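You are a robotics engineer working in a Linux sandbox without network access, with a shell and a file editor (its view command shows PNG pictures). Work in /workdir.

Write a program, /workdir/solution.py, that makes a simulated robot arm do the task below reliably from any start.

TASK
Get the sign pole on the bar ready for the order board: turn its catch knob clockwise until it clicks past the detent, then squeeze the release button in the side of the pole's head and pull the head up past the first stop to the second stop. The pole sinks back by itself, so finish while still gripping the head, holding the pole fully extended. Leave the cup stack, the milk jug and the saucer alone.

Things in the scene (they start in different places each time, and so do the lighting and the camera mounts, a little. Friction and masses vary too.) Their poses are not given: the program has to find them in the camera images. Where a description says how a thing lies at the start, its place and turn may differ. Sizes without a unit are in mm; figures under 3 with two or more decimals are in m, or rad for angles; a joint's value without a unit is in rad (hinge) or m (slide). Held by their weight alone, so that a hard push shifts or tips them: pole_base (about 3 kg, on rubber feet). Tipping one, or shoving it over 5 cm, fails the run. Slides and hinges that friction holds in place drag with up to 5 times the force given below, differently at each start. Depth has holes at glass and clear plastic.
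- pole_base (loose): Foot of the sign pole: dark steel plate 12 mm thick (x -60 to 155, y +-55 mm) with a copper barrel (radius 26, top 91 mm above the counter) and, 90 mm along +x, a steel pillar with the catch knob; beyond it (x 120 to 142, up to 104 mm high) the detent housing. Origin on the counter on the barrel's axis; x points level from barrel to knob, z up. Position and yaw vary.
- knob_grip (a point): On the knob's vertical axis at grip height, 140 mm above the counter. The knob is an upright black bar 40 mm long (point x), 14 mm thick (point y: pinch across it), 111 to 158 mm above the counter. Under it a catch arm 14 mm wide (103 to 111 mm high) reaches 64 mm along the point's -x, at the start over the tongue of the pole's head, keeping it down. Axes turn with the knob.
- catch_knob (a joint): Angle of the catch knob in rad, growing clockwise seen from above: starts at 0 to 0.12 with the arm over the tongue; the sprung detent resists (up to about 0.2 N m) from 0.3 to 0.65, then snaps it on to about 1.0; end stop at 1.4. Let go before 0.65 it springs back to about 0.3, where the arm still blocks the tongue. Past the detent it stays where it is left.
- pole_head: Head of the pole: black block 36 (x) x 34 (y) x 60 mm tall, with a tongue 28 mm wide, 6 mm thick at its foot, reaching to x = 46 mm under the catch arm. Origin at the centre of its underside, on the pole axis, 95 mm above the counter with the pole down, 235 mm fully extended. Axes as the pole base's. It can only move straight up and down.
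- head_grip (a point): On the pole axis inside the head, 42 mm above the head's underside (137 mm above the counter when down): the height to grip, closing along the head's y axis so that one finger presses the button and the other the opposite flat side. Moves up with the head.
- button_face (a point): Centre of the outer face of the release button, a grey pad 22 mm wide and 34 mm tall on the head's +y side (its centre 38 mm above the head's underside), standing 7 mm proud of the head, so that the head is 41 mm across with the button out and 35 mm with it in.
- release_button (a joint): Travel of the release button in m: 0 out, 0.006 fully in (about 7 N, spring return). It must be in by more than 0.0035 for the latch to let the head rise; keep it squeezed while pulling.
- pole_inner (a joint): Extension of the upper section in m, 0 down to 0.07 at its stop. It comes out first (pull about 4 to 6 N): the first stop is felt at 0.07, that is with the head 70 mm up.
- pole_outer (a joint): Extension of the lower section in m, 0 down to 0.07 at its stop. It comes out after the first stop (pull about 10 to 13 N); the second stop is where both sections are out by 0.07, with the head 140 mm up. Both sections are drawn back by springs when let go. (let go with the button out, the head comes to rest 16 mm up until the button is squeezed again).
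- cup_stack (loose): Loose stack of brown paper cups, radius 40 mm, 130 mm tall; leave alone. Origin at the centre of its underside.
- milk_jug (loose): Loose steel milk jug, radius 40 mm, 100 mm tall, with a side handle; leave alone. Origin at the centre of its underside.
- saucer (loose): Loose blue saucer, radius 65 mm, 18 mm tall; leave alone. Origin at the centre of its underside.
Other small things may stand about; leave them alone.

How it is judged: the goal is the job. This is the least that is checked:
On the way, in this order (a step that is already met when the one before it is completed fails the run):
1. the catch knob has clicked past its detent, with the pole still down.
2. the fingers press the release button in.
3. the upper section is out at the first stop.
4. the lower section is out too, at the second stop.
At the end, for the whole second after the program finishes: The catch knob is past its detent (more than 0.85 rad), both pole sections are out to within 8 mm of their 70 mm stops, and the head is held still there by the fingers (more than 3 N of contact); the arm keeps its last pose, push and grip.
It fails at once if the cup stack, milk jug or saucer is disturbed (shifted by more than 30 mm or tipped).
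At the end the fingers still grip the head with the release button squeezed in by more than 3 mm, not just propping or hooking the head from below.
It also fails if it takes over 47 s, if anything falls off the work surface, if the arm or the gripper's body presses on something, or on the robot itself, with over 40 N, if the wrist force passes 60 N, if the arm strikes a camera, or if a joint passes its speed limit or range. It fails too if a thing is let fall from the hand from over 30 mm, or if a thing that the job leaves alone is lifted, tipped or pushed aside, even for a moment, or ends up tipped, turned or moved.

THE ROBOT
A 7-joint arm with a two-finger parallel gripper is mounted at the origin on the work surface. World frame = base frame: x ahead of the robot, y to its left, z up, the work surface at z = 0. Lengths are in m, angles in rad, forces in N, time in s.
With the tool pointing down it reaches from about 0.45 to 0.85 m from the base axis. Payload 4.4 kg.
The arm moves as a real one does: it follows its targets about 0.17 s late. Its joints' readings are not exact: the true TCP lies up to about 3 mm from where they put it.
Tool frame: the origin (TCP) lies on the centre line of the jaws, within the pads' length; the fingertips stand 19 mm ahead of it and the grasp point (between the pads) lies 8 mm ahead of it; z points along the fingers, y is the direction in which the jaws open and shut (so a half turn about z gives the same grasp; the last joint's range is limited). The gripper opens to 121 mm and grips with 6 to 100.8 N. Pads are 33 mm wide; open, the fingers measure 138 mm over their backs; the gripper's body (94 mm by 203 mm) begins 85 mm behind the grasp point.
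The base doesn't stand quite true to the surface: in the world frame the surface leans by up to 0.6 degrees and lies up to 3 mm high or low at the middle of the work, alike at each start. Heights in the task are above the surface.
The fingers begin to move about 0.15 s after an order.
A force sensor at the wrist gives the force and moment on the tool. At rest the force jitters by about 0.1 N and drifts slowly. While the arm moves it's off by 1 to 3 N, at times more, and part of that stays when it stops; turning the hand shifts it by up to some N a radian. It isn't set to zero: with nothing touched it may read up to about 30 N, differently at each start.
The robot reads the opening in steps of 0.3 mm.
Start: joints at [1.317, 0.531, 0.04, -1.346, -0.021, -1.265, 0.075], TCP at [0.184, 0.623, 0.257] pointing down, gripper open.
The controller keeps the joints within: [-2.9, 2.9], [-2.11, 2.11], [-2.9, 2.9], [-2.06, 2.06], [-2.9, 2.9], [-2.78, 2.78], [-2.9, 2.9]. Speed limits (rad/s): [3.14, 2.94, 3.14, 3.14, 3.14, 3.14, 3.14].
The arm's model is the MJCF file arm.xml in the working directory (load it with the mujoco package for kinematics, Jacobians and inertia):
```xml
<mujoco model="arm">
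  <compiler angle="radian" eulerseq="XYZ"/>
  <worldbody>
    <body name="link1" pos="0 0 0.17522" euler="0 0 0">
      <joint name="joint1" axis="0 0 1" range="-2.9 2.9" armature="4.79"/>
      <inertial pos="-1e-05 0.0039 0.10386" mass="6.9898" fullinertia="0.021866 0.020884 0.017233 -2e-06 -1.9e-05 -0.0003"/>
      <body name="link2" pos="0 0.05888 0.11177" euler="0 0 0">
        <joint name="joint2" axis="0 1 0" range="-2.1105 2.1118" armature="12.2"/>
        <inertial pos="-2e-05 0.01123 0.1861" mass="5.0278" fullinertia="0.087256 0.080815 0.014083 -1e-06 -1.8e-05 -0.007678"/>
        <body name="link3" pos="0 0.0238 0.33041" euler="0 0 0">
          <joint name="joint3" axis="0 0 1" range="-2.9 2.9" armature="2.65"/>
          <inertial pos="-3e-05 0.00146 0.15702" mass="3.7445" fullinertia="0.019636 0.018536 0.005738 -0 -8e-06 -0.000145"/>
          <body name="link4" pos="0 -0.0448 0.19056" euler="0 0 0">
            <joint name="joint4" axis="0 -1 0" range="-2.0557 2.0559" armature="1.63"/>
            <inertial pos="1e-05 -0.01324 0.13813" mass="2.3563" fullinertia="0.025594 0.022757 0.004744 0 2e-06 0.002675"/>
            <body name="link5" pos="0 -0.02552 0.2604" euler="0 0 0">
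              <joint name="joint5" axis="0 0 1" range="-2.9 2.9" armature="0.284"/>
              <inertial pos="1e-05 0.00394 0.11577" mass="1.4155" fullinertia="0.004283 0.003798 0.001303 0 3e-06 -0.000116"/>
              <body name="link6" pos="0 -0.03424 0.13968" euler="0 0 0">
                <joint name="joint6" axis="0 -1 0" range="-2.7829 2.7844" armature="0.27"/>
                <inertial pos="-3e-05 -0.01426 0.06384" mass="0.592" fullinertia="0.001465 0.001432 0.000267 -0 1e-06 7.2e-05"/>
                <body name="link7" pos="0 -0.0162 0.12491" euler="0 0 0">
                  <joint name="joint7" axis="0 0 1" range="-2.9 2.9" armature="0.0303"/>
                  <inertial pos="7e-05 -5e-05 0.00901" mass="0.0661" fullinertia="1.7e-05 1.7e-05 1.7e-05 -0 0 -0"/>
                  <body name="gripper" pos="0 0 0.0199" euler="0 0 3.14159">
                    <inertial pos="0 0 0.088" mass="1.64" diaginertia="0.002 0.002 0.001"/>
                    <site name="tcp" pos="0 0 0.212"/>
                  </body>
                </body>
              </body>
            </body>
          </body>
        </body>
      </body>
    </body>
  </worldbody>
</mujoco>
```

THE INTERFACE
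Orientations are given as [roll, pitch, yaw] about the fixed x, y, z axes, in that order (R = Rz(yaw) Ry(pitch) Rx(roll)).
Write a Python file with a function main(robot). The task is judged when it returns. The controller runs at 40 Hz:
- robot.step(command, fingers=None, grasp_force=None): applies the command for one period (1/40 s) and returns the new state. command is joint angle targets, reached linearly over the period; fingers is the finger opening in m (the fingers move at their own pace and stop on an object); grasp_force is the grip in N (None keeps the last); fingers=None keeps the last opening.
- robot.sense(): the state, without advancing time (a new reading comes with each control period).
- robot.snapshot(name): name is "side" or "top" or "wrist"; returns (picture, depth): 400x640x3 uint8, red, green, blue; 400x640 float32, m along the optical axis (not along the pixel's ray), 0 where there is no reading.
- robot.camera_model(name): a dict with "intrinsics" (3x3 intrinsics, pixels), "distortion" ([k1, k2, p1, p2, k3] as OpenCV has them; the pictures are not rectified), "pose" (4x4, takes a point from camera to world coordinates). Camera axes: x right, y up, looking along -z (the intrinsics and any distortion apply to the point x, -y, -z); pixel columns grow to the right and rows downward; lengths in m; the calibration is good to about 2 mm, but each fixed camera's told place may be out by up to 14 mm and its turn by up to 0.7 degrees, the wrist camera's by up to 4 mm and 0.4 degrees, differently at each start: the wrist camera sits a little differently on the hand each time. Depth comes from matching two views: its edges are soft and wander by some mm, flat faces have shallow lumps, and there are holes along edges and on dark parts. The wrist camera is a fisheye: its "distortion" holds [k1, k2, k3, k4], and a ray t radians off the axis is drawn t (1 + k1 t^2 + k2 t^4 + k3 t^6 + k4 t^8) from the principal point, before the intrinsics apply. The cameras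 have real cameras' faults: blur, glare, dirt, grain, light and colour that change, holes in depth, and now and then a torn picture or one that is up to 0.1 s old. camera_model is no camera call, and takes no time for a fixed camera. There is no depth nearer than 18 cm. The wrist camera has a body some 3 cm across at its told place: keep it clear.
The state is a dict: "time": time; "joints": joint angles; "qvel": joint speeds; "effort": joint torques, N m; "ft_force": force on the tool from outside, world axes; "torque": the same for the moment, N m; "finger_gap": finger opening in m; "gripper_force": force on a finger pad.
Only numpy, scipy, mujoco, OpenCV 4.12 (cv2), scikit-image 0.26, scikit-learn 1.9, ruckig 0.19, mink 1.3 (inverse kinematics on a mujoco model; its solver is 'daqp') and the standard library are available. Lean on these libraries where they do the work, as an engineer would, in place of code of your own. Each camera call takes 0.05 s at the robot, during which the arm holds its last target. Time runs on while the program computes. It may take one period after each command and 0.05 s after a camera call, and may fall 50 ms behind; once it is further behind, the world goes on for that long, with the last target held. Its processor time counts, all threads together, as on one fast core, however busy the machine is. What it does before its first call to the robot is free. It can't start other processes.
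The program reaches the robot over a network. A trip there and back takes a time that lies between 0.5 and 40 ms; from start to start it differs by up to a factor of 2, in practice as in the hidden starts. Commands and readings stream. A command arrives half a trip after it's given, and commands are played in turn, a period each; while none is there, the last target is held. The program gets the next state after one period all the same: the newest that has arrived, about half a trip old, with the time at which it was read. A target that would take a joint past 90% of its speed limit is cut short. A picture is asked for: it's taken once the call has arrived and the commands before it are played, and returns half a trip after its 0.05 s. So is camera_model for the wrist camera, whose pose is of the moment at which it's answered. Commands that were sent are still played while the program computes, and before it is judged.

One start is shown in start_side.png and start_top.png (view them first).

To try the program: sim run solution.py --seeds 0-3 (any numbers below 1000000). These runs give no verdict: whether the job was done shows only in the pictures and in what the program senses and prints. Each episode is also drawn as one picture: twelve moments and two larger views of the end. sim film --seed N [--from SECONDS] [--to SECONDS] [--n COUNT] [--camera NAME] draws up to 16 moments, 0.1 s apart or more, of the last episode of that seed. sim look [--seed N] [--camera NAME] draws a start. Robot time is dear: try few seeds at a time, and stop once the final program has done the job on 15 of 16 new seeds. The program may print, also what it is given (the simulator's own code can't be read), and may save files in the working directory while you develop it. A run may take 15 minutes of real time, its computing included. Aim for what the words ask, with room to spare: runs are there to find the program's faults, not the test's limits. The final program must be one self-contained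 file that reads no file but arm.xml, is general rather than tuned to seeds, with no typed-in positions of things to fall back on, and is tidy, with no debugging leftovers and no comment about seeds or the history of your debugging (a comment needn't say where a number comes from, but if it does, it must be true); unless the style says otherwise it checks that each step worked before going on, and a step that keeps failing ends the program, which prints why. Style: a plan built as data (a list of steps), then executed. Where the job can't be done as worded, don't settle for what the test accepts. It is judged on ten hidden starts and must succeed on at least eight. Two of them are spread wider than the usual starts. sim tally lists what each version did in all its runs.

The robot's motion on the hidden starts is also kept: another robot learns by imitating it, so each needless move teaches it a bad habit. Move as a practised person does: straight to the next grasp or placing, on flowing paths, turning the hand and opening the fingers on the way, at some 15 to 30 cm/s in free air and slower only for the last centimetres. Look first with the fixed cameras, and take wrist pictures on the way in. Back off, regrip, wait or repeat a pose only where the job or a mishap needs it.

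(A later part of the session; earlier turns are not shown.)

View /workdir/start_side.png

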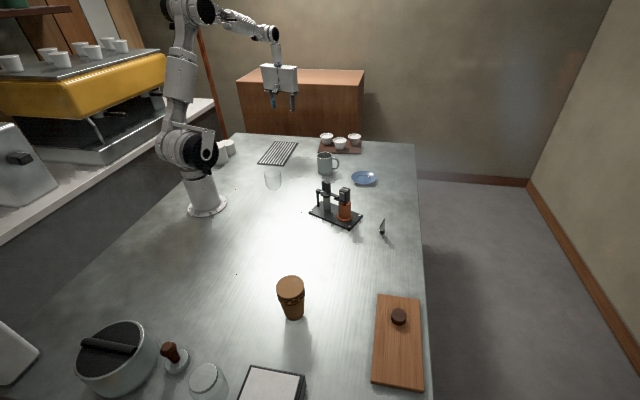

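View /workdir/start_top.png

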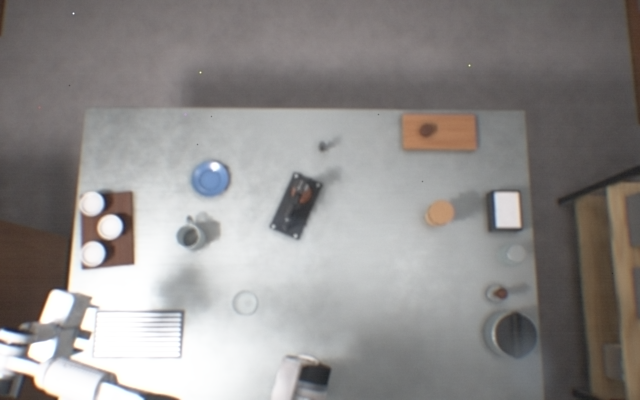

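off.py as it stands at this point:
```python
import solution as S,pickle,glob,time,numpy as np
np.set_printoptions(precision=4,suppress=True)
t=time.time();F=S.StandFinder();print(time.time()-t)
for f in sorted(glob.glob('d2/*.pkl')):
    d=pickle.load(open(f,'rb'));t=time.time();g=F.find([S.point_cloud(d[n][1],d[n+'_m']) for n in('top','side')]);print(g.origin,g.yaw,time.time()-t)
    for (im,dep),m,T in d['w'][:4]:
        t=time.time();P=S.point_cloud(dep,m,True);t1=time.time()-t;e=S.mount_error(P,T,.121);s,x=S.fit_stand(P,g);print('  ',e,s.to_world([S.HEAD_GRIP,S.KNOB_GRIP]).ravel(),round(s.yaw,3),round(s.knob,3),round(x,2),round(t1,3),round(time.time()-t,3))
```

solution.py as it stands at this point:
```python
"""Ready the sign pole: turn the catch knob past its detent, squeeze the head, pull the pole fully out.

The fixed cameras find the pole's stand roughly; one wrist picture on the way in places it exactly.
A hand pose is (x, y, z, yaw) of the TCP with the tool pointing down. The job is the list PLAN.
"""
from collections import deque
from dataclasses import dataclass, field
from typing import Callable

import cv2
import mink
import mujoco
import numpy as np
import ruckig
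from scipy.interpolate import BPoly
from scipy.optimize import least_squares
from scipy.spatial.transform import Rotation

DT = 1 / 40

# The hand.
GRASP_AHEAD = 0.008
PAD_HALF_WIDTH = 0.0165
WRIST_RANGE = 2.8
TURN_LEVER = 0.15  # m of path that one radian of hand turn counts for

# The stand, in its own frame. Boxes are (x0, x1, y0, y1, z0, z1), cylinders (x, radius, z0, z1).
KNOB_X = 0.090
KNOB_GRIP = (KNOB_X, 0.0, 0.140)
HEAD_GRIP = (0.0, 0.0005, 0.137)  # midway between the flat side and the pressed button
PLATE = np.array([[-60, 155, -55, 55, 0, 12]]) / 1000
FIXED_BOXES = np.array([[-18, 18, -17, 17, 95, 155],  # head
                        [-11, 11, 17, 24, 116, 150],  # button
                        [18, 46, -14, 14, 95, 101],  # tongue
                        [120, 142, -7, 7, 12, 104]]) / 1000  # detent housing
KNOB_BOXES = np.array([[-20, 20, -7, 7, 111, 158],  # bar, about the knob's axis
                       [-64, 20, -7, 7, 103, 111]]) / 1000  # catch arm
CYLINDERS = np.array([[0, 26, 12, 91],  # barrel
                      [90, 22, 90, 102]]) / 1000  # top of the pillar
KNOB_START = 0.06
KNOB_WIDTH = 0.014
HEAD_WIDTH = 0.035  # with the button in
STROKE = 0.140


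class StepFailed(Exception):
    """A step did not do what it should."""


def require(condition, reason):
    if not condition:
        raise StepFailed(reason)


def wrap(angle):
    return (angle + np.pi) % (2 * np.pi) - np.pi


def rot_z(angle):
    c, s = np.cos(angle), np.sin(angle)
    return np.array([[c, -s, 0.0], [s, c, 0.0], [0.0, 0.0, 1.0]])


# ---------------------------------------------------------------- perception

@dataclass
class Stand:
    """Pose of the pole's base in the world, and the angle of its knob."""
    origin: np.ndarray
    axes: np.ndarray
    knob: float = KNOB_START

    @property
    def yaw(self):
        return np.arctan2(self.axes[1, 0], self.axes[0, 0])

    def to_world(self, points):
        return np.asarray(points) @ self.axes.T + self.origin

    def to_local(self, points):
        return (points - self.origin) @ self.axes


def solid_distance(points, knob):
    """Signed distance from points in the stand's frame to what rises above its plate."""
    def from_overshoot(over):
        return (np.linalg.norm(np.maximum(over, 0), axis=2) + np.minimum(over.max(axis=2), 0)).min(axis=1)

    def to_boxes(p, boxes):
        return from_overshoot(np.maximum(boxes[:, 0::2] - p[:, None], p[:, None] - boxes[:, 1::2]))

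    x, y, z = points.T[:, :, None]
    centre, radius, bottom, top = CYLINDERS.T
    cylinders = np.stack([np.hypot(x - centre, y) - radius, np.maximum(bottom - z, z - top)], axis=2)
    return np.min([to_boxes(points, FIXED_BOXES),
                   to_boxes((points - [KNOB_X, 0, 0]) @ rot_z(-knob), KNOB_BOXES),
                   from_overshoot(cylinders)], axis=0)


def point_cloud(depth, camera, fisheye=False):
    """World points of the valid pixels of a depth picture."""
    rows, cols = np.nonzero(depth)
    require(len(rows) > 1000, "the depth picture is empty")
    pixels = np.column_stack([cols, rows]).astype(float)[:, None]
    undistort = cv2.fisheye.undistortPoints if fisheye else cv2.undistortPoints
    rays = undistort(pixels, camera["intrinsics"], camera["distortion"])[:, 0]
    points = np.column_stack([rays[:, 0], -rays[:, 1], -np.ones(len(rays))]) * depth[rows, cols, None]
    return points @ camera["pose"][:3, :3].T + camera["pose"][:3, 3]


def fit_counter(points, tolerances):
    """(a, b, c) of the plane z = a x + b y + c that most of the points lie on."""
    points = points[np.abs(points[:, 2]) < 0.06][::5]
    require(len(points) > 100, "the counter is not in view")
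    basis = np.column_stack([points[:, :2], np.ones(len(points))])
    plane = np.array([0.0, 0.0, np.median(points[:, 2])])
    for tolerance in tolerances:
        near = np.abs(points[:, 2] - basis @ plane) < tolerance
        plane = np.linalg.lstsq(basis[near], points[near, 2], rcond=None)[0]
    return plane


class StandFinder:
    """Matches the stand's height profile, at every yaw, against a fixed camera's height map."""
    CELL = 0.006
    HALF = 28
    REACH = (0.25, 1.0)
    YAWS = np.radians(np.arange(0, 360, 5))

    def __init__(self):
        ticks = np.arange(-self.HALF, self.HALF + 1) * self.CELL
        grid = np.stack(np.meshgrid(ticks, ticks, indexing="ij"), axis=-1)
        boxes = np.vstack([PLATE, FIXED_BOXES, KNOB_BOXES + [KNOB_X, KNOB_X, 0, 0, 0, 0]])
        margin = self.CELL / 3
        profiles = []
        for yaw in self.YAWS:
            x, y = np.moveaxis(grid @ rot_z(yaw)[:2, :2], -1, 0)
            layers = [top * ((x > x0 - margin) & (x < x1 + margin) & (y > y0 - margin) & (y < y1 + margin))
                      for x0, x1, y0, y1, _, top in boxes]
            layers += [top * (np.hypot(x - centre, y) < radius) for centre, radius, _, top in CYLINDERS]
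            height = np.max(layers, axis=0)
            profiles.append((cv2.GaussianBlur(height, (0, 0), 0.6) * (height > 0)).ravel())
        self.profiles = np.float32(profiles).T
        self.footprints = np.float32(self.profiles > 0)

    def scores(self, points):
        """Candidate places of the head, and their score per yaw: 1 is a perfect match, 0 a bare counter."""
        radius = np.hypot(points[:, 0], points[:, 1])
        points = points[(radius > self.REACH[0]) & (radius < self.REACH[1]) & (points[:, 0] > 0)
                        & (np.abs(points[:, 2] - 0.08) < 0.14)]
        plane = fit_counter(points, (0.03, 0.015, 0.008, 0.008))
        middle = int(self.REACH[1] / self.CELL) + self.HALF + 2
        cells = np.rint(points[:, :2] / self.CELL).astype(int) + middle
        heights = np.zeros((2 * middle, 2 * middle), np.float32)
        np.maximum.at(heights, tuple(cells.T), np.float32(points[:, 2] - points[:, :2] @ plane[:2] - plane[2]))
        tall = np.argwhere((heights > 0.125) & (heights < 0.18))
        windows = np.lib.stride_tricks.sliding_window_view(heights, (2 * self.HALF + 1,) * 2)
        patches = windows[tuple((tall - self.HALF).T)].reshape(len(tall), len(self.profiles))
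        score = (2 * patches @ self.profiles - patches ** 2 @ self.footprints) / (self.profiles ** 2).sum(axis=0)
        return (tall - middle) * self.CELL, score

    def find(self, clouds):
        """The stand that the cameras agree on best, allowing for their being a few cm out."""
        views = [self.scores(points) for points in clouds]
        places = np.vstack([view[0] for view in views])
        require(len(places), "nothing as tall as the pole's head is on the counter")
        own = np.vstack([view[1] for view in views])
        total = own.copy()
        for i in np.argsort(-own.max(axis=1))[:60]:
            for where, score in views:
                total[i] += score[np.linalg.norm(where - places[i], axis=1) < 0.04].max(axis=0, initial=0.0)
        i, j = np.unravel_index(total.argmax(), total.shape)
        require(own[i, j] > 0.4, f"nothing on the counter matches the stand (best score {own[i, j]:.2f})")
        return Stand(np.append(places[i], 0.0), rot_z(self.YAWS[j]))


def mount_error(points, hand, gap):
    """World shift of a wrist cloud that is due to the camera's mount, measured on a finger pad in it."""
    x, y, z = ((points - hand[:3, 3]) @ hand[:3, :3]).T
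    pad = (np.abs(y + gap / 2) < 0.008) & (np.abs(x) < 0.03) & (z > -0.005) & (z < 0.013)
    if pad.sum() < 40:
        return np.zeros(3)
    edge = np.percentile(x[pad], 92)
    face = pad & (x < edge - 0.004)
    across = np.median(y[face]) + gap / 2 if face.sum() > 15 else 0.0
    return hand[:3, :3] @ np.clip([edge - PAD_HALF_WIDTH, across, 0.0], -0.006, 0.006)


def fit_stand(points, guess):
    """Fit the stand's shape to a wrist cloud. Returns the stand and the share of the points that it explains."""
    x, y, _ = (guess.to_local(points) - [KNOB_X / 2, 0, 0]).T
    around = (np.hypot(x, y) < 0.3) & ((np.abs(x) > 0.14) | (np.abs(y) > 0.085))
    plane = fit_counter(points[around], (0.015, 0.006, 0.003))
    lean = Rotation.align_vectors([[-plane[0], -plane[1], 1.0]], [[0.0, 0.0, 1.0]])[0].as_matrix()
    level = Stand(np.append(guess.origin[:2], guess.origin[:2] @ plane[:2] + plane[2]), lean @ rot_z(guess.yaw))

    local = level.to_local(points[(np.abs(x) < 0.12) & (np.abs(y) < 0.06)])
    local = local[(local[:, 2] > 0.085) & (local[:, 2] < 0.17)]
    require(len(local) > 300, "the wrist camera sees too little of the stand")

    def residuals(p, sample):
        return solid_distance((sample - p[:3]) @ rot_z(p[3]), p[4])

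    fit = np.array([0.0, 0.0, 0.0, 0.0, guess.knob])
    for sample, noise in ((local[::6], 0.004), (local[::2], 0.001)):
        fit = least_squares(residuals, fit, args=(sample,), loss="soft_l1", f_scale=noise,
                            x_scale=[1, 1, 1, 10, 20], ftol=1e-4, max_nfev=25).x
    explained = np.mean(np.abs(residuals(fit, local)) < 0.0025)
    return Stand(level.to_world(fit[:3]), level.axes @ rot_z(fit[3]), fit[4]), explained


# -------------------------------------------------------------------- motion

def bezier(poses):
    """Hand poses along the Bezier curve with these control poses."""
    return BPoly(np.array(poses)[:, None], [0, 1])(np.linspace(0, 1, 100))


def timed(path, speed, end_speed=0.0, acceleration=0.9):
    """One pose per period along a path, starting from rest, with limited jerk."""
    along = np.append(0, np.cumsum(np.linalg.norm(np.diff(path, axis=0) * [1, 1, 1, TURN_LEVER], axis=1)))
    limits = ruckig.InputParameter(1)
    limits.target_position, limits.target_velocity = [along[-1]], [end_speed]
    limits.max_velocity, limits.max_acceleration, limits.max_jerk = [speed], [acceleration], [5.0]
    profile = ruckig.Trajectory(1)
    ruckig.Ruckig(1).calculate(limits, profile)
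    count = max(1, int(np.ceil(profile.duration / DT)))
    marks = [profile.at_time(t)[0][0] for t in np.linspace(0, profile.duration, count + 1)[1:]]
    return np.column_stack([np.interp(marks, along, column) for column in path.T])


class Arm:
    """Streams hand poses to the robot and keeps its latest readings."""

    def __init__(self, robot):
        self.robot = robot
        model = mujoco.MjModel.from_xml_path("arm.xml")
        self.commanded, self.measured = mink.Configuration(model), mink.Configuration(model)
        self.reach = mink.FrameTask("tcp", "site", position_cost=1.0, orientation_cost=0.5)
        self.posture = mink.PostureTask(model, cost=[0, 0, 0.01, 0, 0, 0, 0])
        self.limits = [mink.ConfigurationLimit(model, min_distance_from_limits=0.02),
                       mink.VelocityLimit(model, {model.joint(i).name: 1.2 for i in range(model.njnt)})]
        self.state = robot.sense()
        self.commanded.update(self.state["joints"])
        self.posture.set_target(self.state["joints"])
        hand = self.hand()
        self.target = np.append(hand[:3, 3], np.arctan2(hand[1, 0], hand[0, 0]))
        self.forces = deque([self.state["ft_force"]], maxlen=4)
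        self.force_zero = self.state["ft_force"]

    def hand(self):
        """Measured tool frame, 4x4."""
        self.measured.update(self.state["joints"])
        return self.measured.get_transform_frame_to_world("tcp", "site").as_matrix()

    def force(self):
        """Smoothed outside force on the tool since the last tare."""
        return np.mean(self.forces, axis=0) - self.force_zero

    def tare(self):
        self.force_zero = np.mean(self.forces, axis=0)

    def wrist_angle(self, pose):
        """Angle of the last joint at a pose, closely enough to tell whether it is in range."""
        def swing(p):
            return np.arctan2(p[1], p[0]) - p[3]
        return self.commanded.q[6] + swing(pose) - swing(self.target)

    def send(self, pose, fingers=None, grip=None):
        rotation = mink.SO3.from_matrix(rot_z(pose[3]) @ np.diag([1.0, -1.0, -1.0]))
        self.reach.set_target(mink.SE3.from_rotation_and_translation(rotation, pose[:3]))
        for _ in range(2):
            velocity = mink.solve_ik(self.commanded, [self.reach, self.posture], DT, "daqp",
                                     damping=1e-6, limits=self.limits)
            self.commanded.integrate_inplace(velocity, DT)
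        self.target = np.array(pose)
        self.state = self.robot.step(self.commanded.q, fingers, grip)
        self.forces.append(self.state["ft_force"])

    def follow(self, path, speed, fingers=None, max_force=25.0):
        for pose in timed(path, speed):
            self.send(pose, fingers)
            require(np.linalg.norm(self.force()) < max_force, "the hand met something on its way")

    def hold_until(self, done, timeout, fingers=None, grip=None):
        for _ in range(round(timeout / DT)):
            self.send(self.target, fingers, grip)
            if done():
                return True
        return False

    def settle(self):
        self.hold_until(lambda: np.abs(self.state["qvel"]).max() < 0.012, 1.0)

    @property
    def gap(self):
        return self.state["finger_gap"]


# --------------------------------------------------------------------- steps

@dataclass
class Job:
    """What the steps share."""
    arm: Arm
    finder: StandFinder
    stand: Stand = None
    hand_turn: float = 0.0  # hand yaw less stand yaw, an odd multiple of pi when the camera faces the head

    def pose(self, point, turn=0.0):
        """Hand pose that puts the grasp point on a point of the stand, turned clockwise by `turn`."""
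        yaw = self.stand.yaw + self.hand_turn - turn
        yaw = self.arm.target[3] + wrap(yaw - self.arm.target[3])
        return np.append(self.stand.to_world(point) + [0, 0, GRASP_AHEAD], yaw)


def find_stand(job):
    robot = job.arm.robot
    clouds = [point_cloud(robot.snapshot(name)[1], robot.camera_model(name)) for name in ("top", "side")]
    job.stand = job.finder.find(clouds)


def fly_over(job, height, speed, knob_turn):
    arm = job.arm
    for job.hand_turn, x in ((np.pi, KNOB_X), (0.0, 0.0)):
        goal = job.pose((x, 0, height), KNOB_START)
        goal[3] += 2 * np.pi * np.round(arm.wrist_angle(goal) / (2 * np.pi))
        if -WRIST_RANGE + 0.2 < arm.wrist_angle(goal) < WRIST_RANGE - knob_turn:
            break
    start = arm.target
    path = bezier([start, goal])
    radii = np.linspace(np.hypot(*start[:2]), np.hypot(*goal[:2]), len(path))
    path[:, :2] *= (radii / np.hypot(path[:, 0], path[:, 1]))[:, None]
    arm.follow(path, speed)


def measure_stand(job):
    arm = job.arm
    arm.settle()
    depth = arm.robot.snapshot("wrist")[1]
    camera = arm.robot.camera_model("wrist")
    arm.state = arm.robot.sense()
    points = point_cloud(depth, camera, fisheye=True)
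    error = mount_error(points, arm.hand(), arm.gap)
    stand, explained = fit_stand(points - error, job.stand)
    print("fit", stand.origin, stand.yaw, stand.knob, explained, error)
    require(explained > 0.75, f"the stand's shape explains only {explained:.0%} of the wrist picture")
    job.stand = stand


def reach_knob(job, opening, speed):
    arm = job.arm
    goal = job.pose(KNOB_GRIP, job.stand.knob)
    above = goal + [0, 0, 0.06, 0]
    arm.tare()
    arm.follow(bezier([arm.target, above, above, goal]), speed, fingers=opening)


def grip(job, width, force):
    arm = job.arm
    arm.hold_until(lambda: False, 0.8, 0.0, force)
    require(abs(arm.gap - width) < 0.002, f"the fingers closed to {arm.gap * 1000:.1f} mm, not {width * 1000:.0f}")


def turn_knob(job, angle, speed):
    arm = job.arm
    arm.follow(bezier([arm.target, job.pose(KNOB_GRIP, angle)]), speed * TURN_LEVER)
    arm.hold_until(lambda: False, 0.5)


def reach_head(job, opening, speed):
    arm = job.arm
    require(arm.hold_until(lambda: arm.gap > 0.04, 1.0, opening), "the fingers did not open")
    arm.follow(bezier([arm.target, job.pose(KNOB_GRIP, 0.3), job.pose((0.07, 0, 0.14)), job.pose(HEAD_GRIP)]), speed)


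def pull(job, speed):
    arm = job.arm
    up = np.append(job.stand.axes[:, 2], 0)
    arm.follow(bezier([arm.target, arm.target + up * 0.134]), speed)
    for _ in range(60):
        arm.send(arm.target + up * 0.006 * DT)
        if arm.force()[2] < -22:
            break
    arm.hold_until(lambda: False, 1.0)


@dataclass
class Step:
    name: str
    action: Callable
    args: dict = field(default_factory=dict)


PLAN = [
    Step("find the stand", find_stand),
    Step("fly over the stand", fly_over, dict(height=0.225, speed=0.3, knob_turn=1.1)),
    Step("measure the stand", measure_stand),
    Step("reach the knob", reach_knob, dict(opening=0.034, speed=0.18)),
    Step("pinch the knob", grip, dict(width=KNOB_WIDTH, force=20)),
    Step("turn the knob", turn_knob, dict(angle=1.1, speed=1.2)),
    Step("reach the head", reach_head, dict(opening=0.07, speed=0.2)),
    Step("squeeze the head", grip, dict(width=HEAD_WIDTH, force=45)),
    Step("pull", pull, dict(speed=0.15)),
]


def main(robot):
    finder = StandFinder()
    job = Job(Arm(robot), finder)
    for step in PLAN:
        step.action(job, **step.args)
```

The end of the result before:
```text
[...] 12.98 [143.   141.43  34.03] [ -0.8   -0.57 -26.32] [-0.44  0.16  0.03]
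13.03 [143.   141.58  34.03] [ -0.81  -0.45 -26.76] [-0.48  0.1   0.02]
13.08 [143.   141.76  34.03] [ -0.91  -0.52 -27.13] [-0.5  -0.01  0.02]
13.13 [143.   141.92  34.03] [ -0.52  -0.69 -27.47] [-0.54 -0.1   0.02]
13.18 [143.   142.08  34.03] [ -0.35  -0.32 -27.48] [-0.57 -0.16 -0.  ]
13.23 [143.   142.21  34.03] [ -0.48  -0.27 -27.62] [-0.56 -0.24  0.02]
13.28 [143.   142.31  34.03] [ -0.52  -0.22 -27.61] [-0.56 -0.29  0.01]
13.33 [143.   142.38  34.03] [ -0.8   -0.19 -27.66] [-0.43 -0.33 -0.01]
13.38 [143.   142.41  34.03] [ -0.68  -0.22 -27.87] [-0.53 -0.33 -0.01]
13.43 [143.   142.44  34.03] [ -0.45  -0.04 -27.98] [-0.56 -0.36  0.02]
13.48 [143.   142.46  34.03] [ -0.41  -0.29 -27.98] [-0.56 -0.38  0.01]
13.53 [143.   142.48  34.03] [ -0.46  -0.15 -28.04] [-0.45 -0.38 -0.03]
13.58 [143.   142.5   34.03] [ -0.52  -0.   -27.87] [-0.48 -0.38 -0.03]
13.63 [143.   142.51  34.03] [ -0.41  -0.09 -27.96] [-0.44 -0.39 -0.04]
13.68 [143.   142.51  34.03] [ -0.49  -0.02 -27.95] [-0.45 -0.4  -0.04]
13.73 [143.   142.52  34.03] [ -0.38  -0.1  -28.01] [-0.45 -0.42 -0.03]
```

```bash
cd /workdir; cat > edit.py <<'E'
s=open('solution.py').read()
def rep(a,b):
    global s
    assert s.count(a)==1,a
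    s=s.replace(a,b)
rep('''FIXED_BOXES = np.array([[-18, 18, -17, 17, 95, 155],  # head
                        [-11, 11, 17, 24, 116, 150],  # button
                        [18, 46, -14, 14, 95, 101],  # tongue
                        [120, 142, -7, 7, 12, 104]]) / 1000  # detent housing
''','''HOUSING = np.array([[120, 142, -7, 7, 12, 104]]) / 1000
HEAD_BOXES = np.array([[-18, 18, -17, 17, 95, 155],  # block
                       [-11, 11, 17, 24, 116, 150],  # button
                       [18, 46, -14, 14, 95, 101]]) / 1000  # tongue
''')
rep('''KNOB_START = 0.06
KNOB_WIDTH = 0.014
HEAD_WIDTH = 0.035  # with the button in
STROKE = 0.140
''','''KNOB_START, KNOB_OPEN = 0.06, 1.1  # open is between the detent's rest and the end stop
FIRST_STOP, SECOND_STOP = 0.070, 0.140

# Finger gaps that show a square grip.
ON_KNOB = (0.011, 0.0165)
ON_HEAD = (0.032, 0.0365)  # with the button in
''')
rep('''    """Pose of the pole's base in the world, and the angle of its knob."""''','''    """Pose of the pole's base in the world, the angle of its knob and the lift of its head."""''')
rep('''    knob: float = KNOB_START
''','''    knob: float = KNOB_START
    lift: float = 0.0
''')
rep('''        return (points - self.origin) @ self.axes
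''','''        return (points - self.origin) @ self.axes

    def reversed(self):
        """The stand with head and knob exchanged."""
        return Stand(self.to_world([KNOB_X, 0, 0]), self.axes @ rot_z(np.pi))
''')
rep('def solid_distance(points, knob):','def solid_distance(points, knob, lift):')
rep('''np.min([to_boxes(points, FIXED_BOXES),
''','''np.min([to_boxes(points, HOUSING),
                   to_boxes(points - [0, 0, lift], HEAD_BOXES),
''')
rep('[PLATE, FIXED_BOXES,','[PLATE, HOUSING, HEAD_BOXES,')
rep('local[:, 2] < 0.17)','local[:, 2] < 0.18)')
rep('@ rot_z(p[3]), p[4])','@ rot_z(p[3]), p[4], p[5])')
rep('''    fit = np.array([0.0, 0.0, 0.0, 0.0, guess.knob])
''','''    fit = np.array([0.0, 0.0, 0.0, 0.0, guess.knob, guess.lift])
''')
rep('[1, 1, 1, 10, 20]','[1, 1, 1, 10, 20, 1]')
rep('rot_z(fit[3]), fit[4]), explained','rot_z(fit[3]), fit[4], max(fit[5], 0.0)), explained')
rep('def timed(path, speed, end_speed=0.0, acceleration=0.9):','def timed(path, speed):')
rep('starting from rest, with','from rest to rest, with')
rep('limits.target_position, limits.target_velocity = [along[-1]], [end_speed]','limits.target_position = [along[-1]]')
rep('[speed], [acceleration], [5.0]','[speed], [0.9], [5.0]')
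s=s[:s.index('class Arm:')]+'''class Arm:
    """Streams hand poses to the robot and keeps its latest readings."""

    def __init__(self, robot):
        self.robot = robot
        model = mujoco.MjModel.from_xml_path("arm.xml")
        self.commanded, self.measured = mink.Configuration(model), mink.Configuration(model)
        self.reach = mink.FrameTask("tcp", "site", position_cost=1.0, orientation_cost=0.2)
        self.posture = mink.PostureTask(model, cost=[0, 0, 0.01, 0, 0, 0, 0])
        self.limits = [mink.ConfigurationLimit(model, min_distance_from_limits=0.02),
                       mink.VelocityLimit(model, {model.joint(i).name: 1.2 for i in range(model.njnt)})]
        self.state = robot.sense()
        self.commanded.update(self.state["joints"])
        self.posture.set_target(self.state["joints"])
        self.target = self.pose()
        self.forces = deque([self.state["ft_force"]], maxlen=3)
        self.tare()

    @property
    def gap(self):
        return self.state["finger_gap"]

    def hand(self):
        """Measured tool frame, 4x4."""
        self.measured.update(self.state["joints"])
        return self.measured.get_transform_frame_to_world("tcp", "site").as_matrix()

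    def pose(self):
        """Measured hand pose."""
        hand = self.hand()
        return np.append(hand[:3, 3], np.arctan2(hand[1, 0], hand[0, 0]))

    def force(self):
        """Smoothed outside force on the tool since the last tare."""
        return np.mean(self.forces, axis=0) - self.force_zero

    def tare(self):
        self.force_zero = np.mean(self.forces, axis=0)

    def wrist_angle(self, pose):
        """Angle of the last joint at a pose, closely enough to tell whether it is in range."""
        def swing(p):
            return np.arctan2(p[1], p[0]) - p[3]
        return self.commanded.q[6] + swing(pose) - swing(self.target)

    def send(self, pose, fingers=None, grip=None):
        """Command one period."""
        rotation = mink.SO3.from_matrix(rot_z(pose[3]) @ np.diag([1.0, -1.0, -1.0]))
        self.reach.set_target(mink.SE3.from_rotation_and_translation(rotation, pose[:3]))
        for _ in range(2):
            velocity = mink.solve_ik(self.commanded, [self.reach, self.posture], DT, "daqp",
                                     damping=1e-6, limits=self.limits)
            self.commanded.integrate_inplace(velocity, DT)
        self.target = np.array(pose)
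        self.state = self.robot.step(self.commanded.q, fingers, grip)
        self.forces.append(self.state["ft_force"])

    def follow(self, path, speed, fingers=None, max_force=20.0):
        """Run along a path, and stop where the hand is if it meets too much force."""
        for pose in timed(path, speed):
            self.send(pose, fingers)
            force = np.linalg.norm(self.force())
            if force > max_force:
                self.stay()
                raise StepFailed(f"the hand met a force of {force:.0f} N")

    def stay(self):
        """Take the hand's measured place as the target, so that the arm stops pushing."""
        self.send(np.append(self.pose()[:3], self.target[3]))

    def hold_until(self, done, timeout, fingers=None, grip=None):
        """Hold the target until done() is true; returns whether it came true in time."""
        for _ in range(round(timeout / DT)):
            self.send(self.target, fingers, grip)
            if done():
                return True
        return False

    def settle(self):
        self.hold_until(lambda: np.abs(self.state["qvel"]).max() < 0.012, 1.0)


# --------------------------------------------------------------------- steps

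@dataclass
class Job:
    """What the steps share."""
    arm: Arm
    finder: StandFinder
    stand: Stand = None
    head_gripped_at: np.ndarray = None  # hand pose at which the head was taken
    spring_pull: float = 0.0  # force that the lower section takes on its way out

    def pose(self, point, turn=0.0):
        """The nearer of the two hand poses that grasp a point of the stand, turned clockwise by `turn`."""
        yaw = self.arm.target[3]
        yaw += wrap(2 * (self.stand.yaw - turn - yaw)) / 2
        return np.append(self.stand.to_world(point) + [0, 0, GRASP_AHEAD], yaw)

    def pole_axis(self):
        """The pole's direction, as a change of hand pose."""
        return np.append(self.stand.axes[:, 2], 0.0)

    def extension(self):
        """How far the gripped head is up."""
        return self.stand.lift + (self.arm.pose() - self.head_gripped_at) @ self.pole_axis()

    def holds(self, gaps):
        return gaps[0] < self.arm.gap < gaps[1] and self.arm.state["gripper_force"] > 5.0

    def require_grip(self, gaps):
        require(self.holds(gaps), f"no square grip: the fingers are {self.arm.gap * 1000:.1f} mm apart")


def find_stand(job):
    robot = job.arm.robot
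    clouds = [point_cloud(robot.snapshot(name)[1], robot.camera_model(name)) for name in ("top", "side")]
    job.stand = job.finder.find(clouds)


def fly_over(job, height, speed):
    """Swing to where the wrist camera sees the whole stand and the wrist has room to turn the knob.

    The hand hides what is behind it: it goes over the knob with the camera towards the head,
    or else over the head with the camera towards the knob.
    """
    arm = job.arm
    for x, camera_side in ((KNOB_X, np.pi), (0.0, 0.0)):
        goal = np.append(job.stand.to_world([x, 0, height]), job.stand.yaw + camera_side - KNOB_START)
        goal[3] += 2 * np.pi * np.round(arm.wrist_angle(goal) / (2 * np.pi))
        if -WRIST_RANGE < arm.wrist_angle(goal) < WRIST_RANGE - KNOB_OPEN:
            break
    arch = [0, 0, 0.07 * np.linalg.norm((goal - arm.target)[:2]), 0]
    controls = [arm.target, goal + arch, goal]
    polar = bezier([[np.hypot(x, y), np.arctan2(y, x), z, yaw] for x, y, z, yaw in controls])
    radius, azimuth, z, yaw = polar.T
    arm.tare()
    arm.follow(np.column_stack([radius * np.cos(azimuth), radius * np.sin(azimuth), z, yaw]), speed)


def measure_stand(job, min_explained):
    arm = job.arm
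    arm.settle()
    points = point_cloud(arm.robot.snapshot("wrist")[1], arm.robot.camera_model("wrist"), fisheye=True)
    points -= mount_error(points, arm.hand(), arm.gap)
    for guess in (job.stand, replace(job.stand, knob=KNOB_START, lift=0.0), job.stand.reversed()):
        stand, explained = fit_stand(points, guess)
        if explained > min_explained:
            job.stand = stand
            return
    raise StepFailed("the stand's shape does not fit the wrist picture")


def reach_knob(job, opening, speed):
    arm = job.arm
    goal = job.pose(KNOB_GRIP, job.stand.knob)
    above = goal + [0, 0, 0.06, 0]
    arm.tare()
    arm.follow(bezier([arm.target, above, above, goal]), speed, fingers=opening, max_force=12.0)


def close_on(job, gaps, force):
    arm = job.arm
    arm.hold_until(lambda: arm.state["gripper_force"] > 0.9 * force and job.holds(gaps), 1.2, 0.0, force)
    job.require_grip(gaps)
    arm.stay()


def turn_knob(job, rate):
    """Fingers still shut flat on the bar at the end show that it came round with the hand."""
    arm = job.arm
    goal = np.append(arm.target[:3], job.pose(KNOB_GRIP, KNOB_OPEN)[3])
    arm.follow(bezier([arm.target, goal]), rate * TURN_LEVER, max_force=25.0)
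    require(arm.hold_until(lambda: abs(wrap(arm.pose()[3] - goal[3])) < 0.05, 1.0), "the hand did not come round")
    job.require_grip(ON_KNOB)
    job.stand.knob = KNOB_OPEN


def reach_head(job, opening, speed):
    """Open, turn back around the knob and slide level along the stand until the head is between the fingers."""
    arm = job.arm
    require(arm.hold_until(lambda: arm.gap > ON_KNOB[1] + 0.003, 1.0, opening), "the fingers did not open")
    goal = job.pose(np.add(HEAD_GRIP, [0, 0, job.stand.lift]))
    controls = [arm.target, job.pose(KNOB_GRIP, 0.3), job.pose(np.subtract(KNOB_GRIP, [0.02, 0, 0])), goal]
    arm.tare()
    arm.follow(bezier(controls), speed, max_force=25.0)
    arm.tare()


def pull_out(job, short_by, speed, max_pull):
    """Draw both sections out in one stroke, through the first stop, to just short of the second."""
    arm = job.arm
    job.head_gripped_at = arm.target
    goal = arm.target + job.pole_axis() * (SECOND_STOP - short_by - job.stand.lift)
    lower_pulls = []
    for pose in timed(bezier([arm.target, goal]), speed):
        arm.send(pose)
        pull = -arm.force()[2]
        require(pull < max_pull, f"the head is stuck {job.extension() * 1000:.0f} mm up")
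        job.require_grip(ON_HEAD)
        if job.extension() > FIRST_STOP + 0.01:
            lower_pulls.append(pull)
    require(lower_pulls, "the head did not pass the first stop")
    job.spring_pull = np.median(lower_pulls)
    require(job.spring_pull > 4.0, "the pole does not pull on the hand")


def feel_stop(job, speed, rise, window):
    """Creep on until the pull rises at the second stop, and stay there: pulling further would lift the base."""
    arm = job.arm
    while job.extension() < SECOND_STOP - window or -arm.force()[2] < job.spring_pull + rise:
        require((arm.target - job.head_gripped_at)[2] < SECOND_STOP + 2 * window, "the second stop was not felt")
        arm.send(arm.target + job.pole_axis() * speed * DT)
    arm.stay()


def hold_head(job, window):
    job.arm.settle()
    job.require_grip(ON_HEAD)
    require(job.extension() > SECOND_STOP - window, "the head sank back")


def back_off(job, height, speed):
    """After a mishap: bring a gripped head back down, let go, and rise clear of the stand."""
    arm = job.arm
    arm.stay()
    if job.head_gripped_at is not None and job.holds(ON_HEAD):
        arm.follow(bezier([arm.target, job.head_gripped_at]), speed, max_force=np.inf)
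        arm.settle()
    job.head_gripped_at = None
    arm.hold_until(lambda: arm.gap > 0.05, 1.0, fingers=0.07)
    clear = arm.target.copy()
    clear[2] = max(clear[2], height)
    arm.follow(bezier([arm.target, clear]), speed, max_force=np.inf)
    arm.hold_until(lambda: arm.gap > FULL_OPENING - 0.002, 1.0, fingers=FULL_OPENING)


# ---------------------------------------------------------------------- plan

@dataclass
class Step:
    name: str
    action: Callable  # raises StepFailed if its check fails
    args: dict = field(default_factory=dict)
    retry_from: str = "fly over the stand"


VIEW_HEIGHT = 0.23
MAX_FAILURES = 3

PLAN = [
    Step("find the stand", find_stand, retry_from="find the stand"),
    Step("fly over the stand", fly_over, dict(height=VIEW_HEIGHT, speed=0.3)),
    Step("measure the stand", measure_stand, dict(min_explained=0.88), retry_from="measure the stand"),
    Step("reach the knob", reach_knob, dict(opening=0.034, speed=0.18)),
    Step("pinch the knob", close_on, dict(gaps=ON_KNOB, force=20.0)),
    Step("turn the knob past its detent", turn_knob, dict(rate=1.4)),
    Step("reach the head", reach_head, dict(opening=0.07, speed=0.25)),
    Step("squeeze the button", close_on, dict(gaps=ON_HEAD, force=45.0)),
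    Step("pull past the first stop", pull_out, dict(short_by=0.001, speed=0.16, max_pull=22.0)),
    Step("feel the second stop", feel_stop, dict(speed=0.003, rise=3.5, window=0.004)),
    Step("hold the pole extended", hold_head, dict(window=0.004)),
]
RECOVERY = Step("back off", back_off, dict(height=VIEW_HEIGHT, speed=0.15))


def execute(plan, job):
    """Run the steps in turn, taking up the plan again after a failure; returns whether it got through."""
    names = [step.name for step in plan]
    failures = Counter()
    index = 0
    while index < len(plan):
        step = plan[index]
        try:
            step.action(job, **step.args)
            index += 1
        except StepFailed as reason:
            print(f"Could not {step.name}: {reason}.")
            failures[step.name] += 1
            if step.retry_from != step.name:
                RECOVERY.action(job, **RECOVERY.args)
            if failures[step.name] == MAX_FAILURES:
                print(f"Giving up: failed {MAX_FAILURES} times to {step.name}.")
                return False
            index = names.index(step.retry_from)
    return True


def main(robot):
    finder = StandFinder()
    job = Job(Arm(robot), finder)
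    if execute(PLAN, job):
        print(f"Holding the head {job.extension() * 1000:.1f} mm up, with the fingers {job.arm.gap * 1000:.1f} mm "
              f"apart and a pull of {-job.arm.force()[2]:.1f} N.")
'''
rep('from collections import deque','from collections import Counter, deque')
rep('import dataclass, field','import dataclass, field, replace')
rep('WRIST_RANGE = 2.8\n','FULL_OPENING = 0.121\nWRIST_RANGE = 2.6  # of the last joint, with room to spare\n')
open('solution.py','w').write(s)
E
python edit.py; OMP_NUM_THREADS=1 python off.py
cat > kin.py <<'E'
import solution as S,numpy as np
np.set_printoptions(precision=3,suppress=True,linewidth=170)
class Fake:
    def __init__(s): s.q=np.array([1.317,0.531,0.04,-1.346,-0.021,-1.265,0.075]);s.Q=[s.q];s.g=.121
    def sense(s): return dict(joints=s.q,ft_force=np.zeros(3),finger_gap=s.g,qvel=np.zeros(7),gripper_force=20)
    def step(s,q,f,g): s.q=np.array(q);s.Q.append(s.q);s.g=f or s.g;return s.sense()
for r in(.36,.40,.44,.6,.8,.85):
  out=[]
  for az in(-.9,0,.9):
    for yaw in np.arange(0,6.28,.5):
        f=Fake();a=S.Arm(f);k=r*np.array([np.cos(az),np.sin(az),0]);j=S.Job(a,None,S.Stand(k-S.rot_z(yaw)[:,0]*.045,S.rot_z(yaw)));e=[];tl=[]
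        def chk(): e.append(np.linalg.norm((a.pose()-a.target)[:3]));tl.append(np.arccos(min(1,-a.hand()[2,2])))
        try:
            S.fly_over(j,.23,.3);chk();S.reach_knob(j,.014,.18);chk();S.turn_knob(j,1.4);chk();S.reach_head(j,.07,.25);chk();a.follow(S.bezier([a.target,a.target+[0,0,.14,0]]),.16);chk()
        except S.StepFailed as x: print(r,az,yaw,x)
        Q=np.array(f.Q);out.append([max(e)*1e3,max(tl),abs(Q[:,6]).max(),abs(Q[:,3]).max(),abs(Q[:,2]).max(),abs(np.diff(Q,axis=0)).max()*40])
  print(r,np.max(out,0))
# finger clearance on the slide
f=Fake();a=S.Arm(f);j=S.Job(a,None,S.Stand(np.zeros(3),np.eye(3)));a.target=np.array([.09,0,.148,np.pi-1.1])
path=S.bezier([a.target,j.pose(S.KNOB_GRIP,.3),j.pose((.07,0,.14)),j.pose(S.HEAD_GRIP)])
g=np.array([[x,s*y,z] for x in np.linspace(-.0165,.0165,12) for y in(.035,.04,.046) for s in(1,-1) for z in(-.019,0)])
print([round(S.solid_distance(g@S.rot_z(p[3]).T+p[:3],1.1,0).min()*1e3,1) for p in path[::6]])
E
OMP_NUM_THREADS=1 python kin.py
```

```text
0.05182170867919922
[0.522 0.192 0.   ] 2.705260340591211 0.17405986785888672
   [ 0.0021 -0.002  -0.    ] [0.5239 0.1899 0.1357 0.4409 0.2247 0.139 ] 2.751 0.021 0.98 0.019 0.131
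   [ 0.0023 -0.0019 -0.    ] [0.524  0.1897 0.1357 0.441  0.2245 0.1389] 2.75 0.013 0.98 0.017 0.083
   [ 0.0021 -0.002   0.    ] [0.524  0.1903 0.1357 0.4409 0.2248 0.139 ] 2.754 0.013 0.98 0.013 0.125
   [ 0.0022 -0.0021  0.    ] [0.5237 0.1901 0.1357 0.4407 0.2248 0.139 ] 2.751 -0.004 0.98 0.017 0.164
[0.546 0.066 0.   ] 3.0543261909900767 0.15621423721313477
   [-0.0029 -0.0016  0.    ] [0.5292 0.0617 0.1375 0.4395 0.0683 0.141 ] 3.075 0.072 0.97 0.017 0.122
   [-0.003  -0.0016  0.    ] [0.5289 0.0615 0.1376 0.4391 0.0677 0.1411] 3.079 0.071 0.97 0.019 0.116
   [-0.0028 -0.0013 -0.    ] [0.5292 0.0621 0.1373 0.4394 0.0679 0.1408] 3.083 0.083 0.97 0.017 0.133
   [-0.0026 -0.0015 -0.    ] [0.5293 0.0617 0.1374 0.4395 0.0674 0.1409] 3.084 0.078 0.97 0.018 0.148
[ 0.618 -0.072  0.   ] 2.530727415391778 0.1429765224456787
   [ 0.0006 -0.0004 -0.    ] [ 0.6285 -0.0771  0.1329  0.5561 -0.0238  0.1365] 2.513 0.075 0.98 0.017 0.122
   [ 0.0002 -0.0004 -0.    ] [ 0.6287 -0.0768  0.133   0.5562 -0.0236  0.1366] 2.515 0.078 0.98 0.015 0.11
   [ 0.0005 -0.0003  0.    ] [ 0.6285 -0.0775  0.133   0.5564 -0.0237  0.1366] 2.506 0.06 0.99 0.017 0.134
   [ 0.0002 -0.0005  0.    ] [ 0.6292 -0.0767  0.1331  0.5566 -0.0235  0.1367] 2.515 0.088 0.98 0.016 0.159
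0.36 [8.632 0.059 2.88  2.036 1.466 2.4  ]
0.4 [1.793 0.014 2.676 2.036 1.046 2.4  ]
0.44 [0.788 0.006 2.443 2.036 0.564 2.365]
0.6 [0.    0.    2.501 1.77  0.041 1.721]
0.8 [0.    0.    2.462 1.346 0.041 1.688]
0.85 [10.709  0.09   2.452  1.346  0.501  2.4  ]
[np.float64(23.5), np.float64(24.6), np.float64(22.2), np.float64(19.6), np.float64(17.1), np.float64(14.9), np.float64(13.2), np.float64(11.9), np.float64(11.0), np.float64(10.6), np.float64(12.0), np.float64(16.6), np.float64(16.8), np.float64(16.7), np.float64(11.8), np.float64(11.4), np.float64(11.5)]
```

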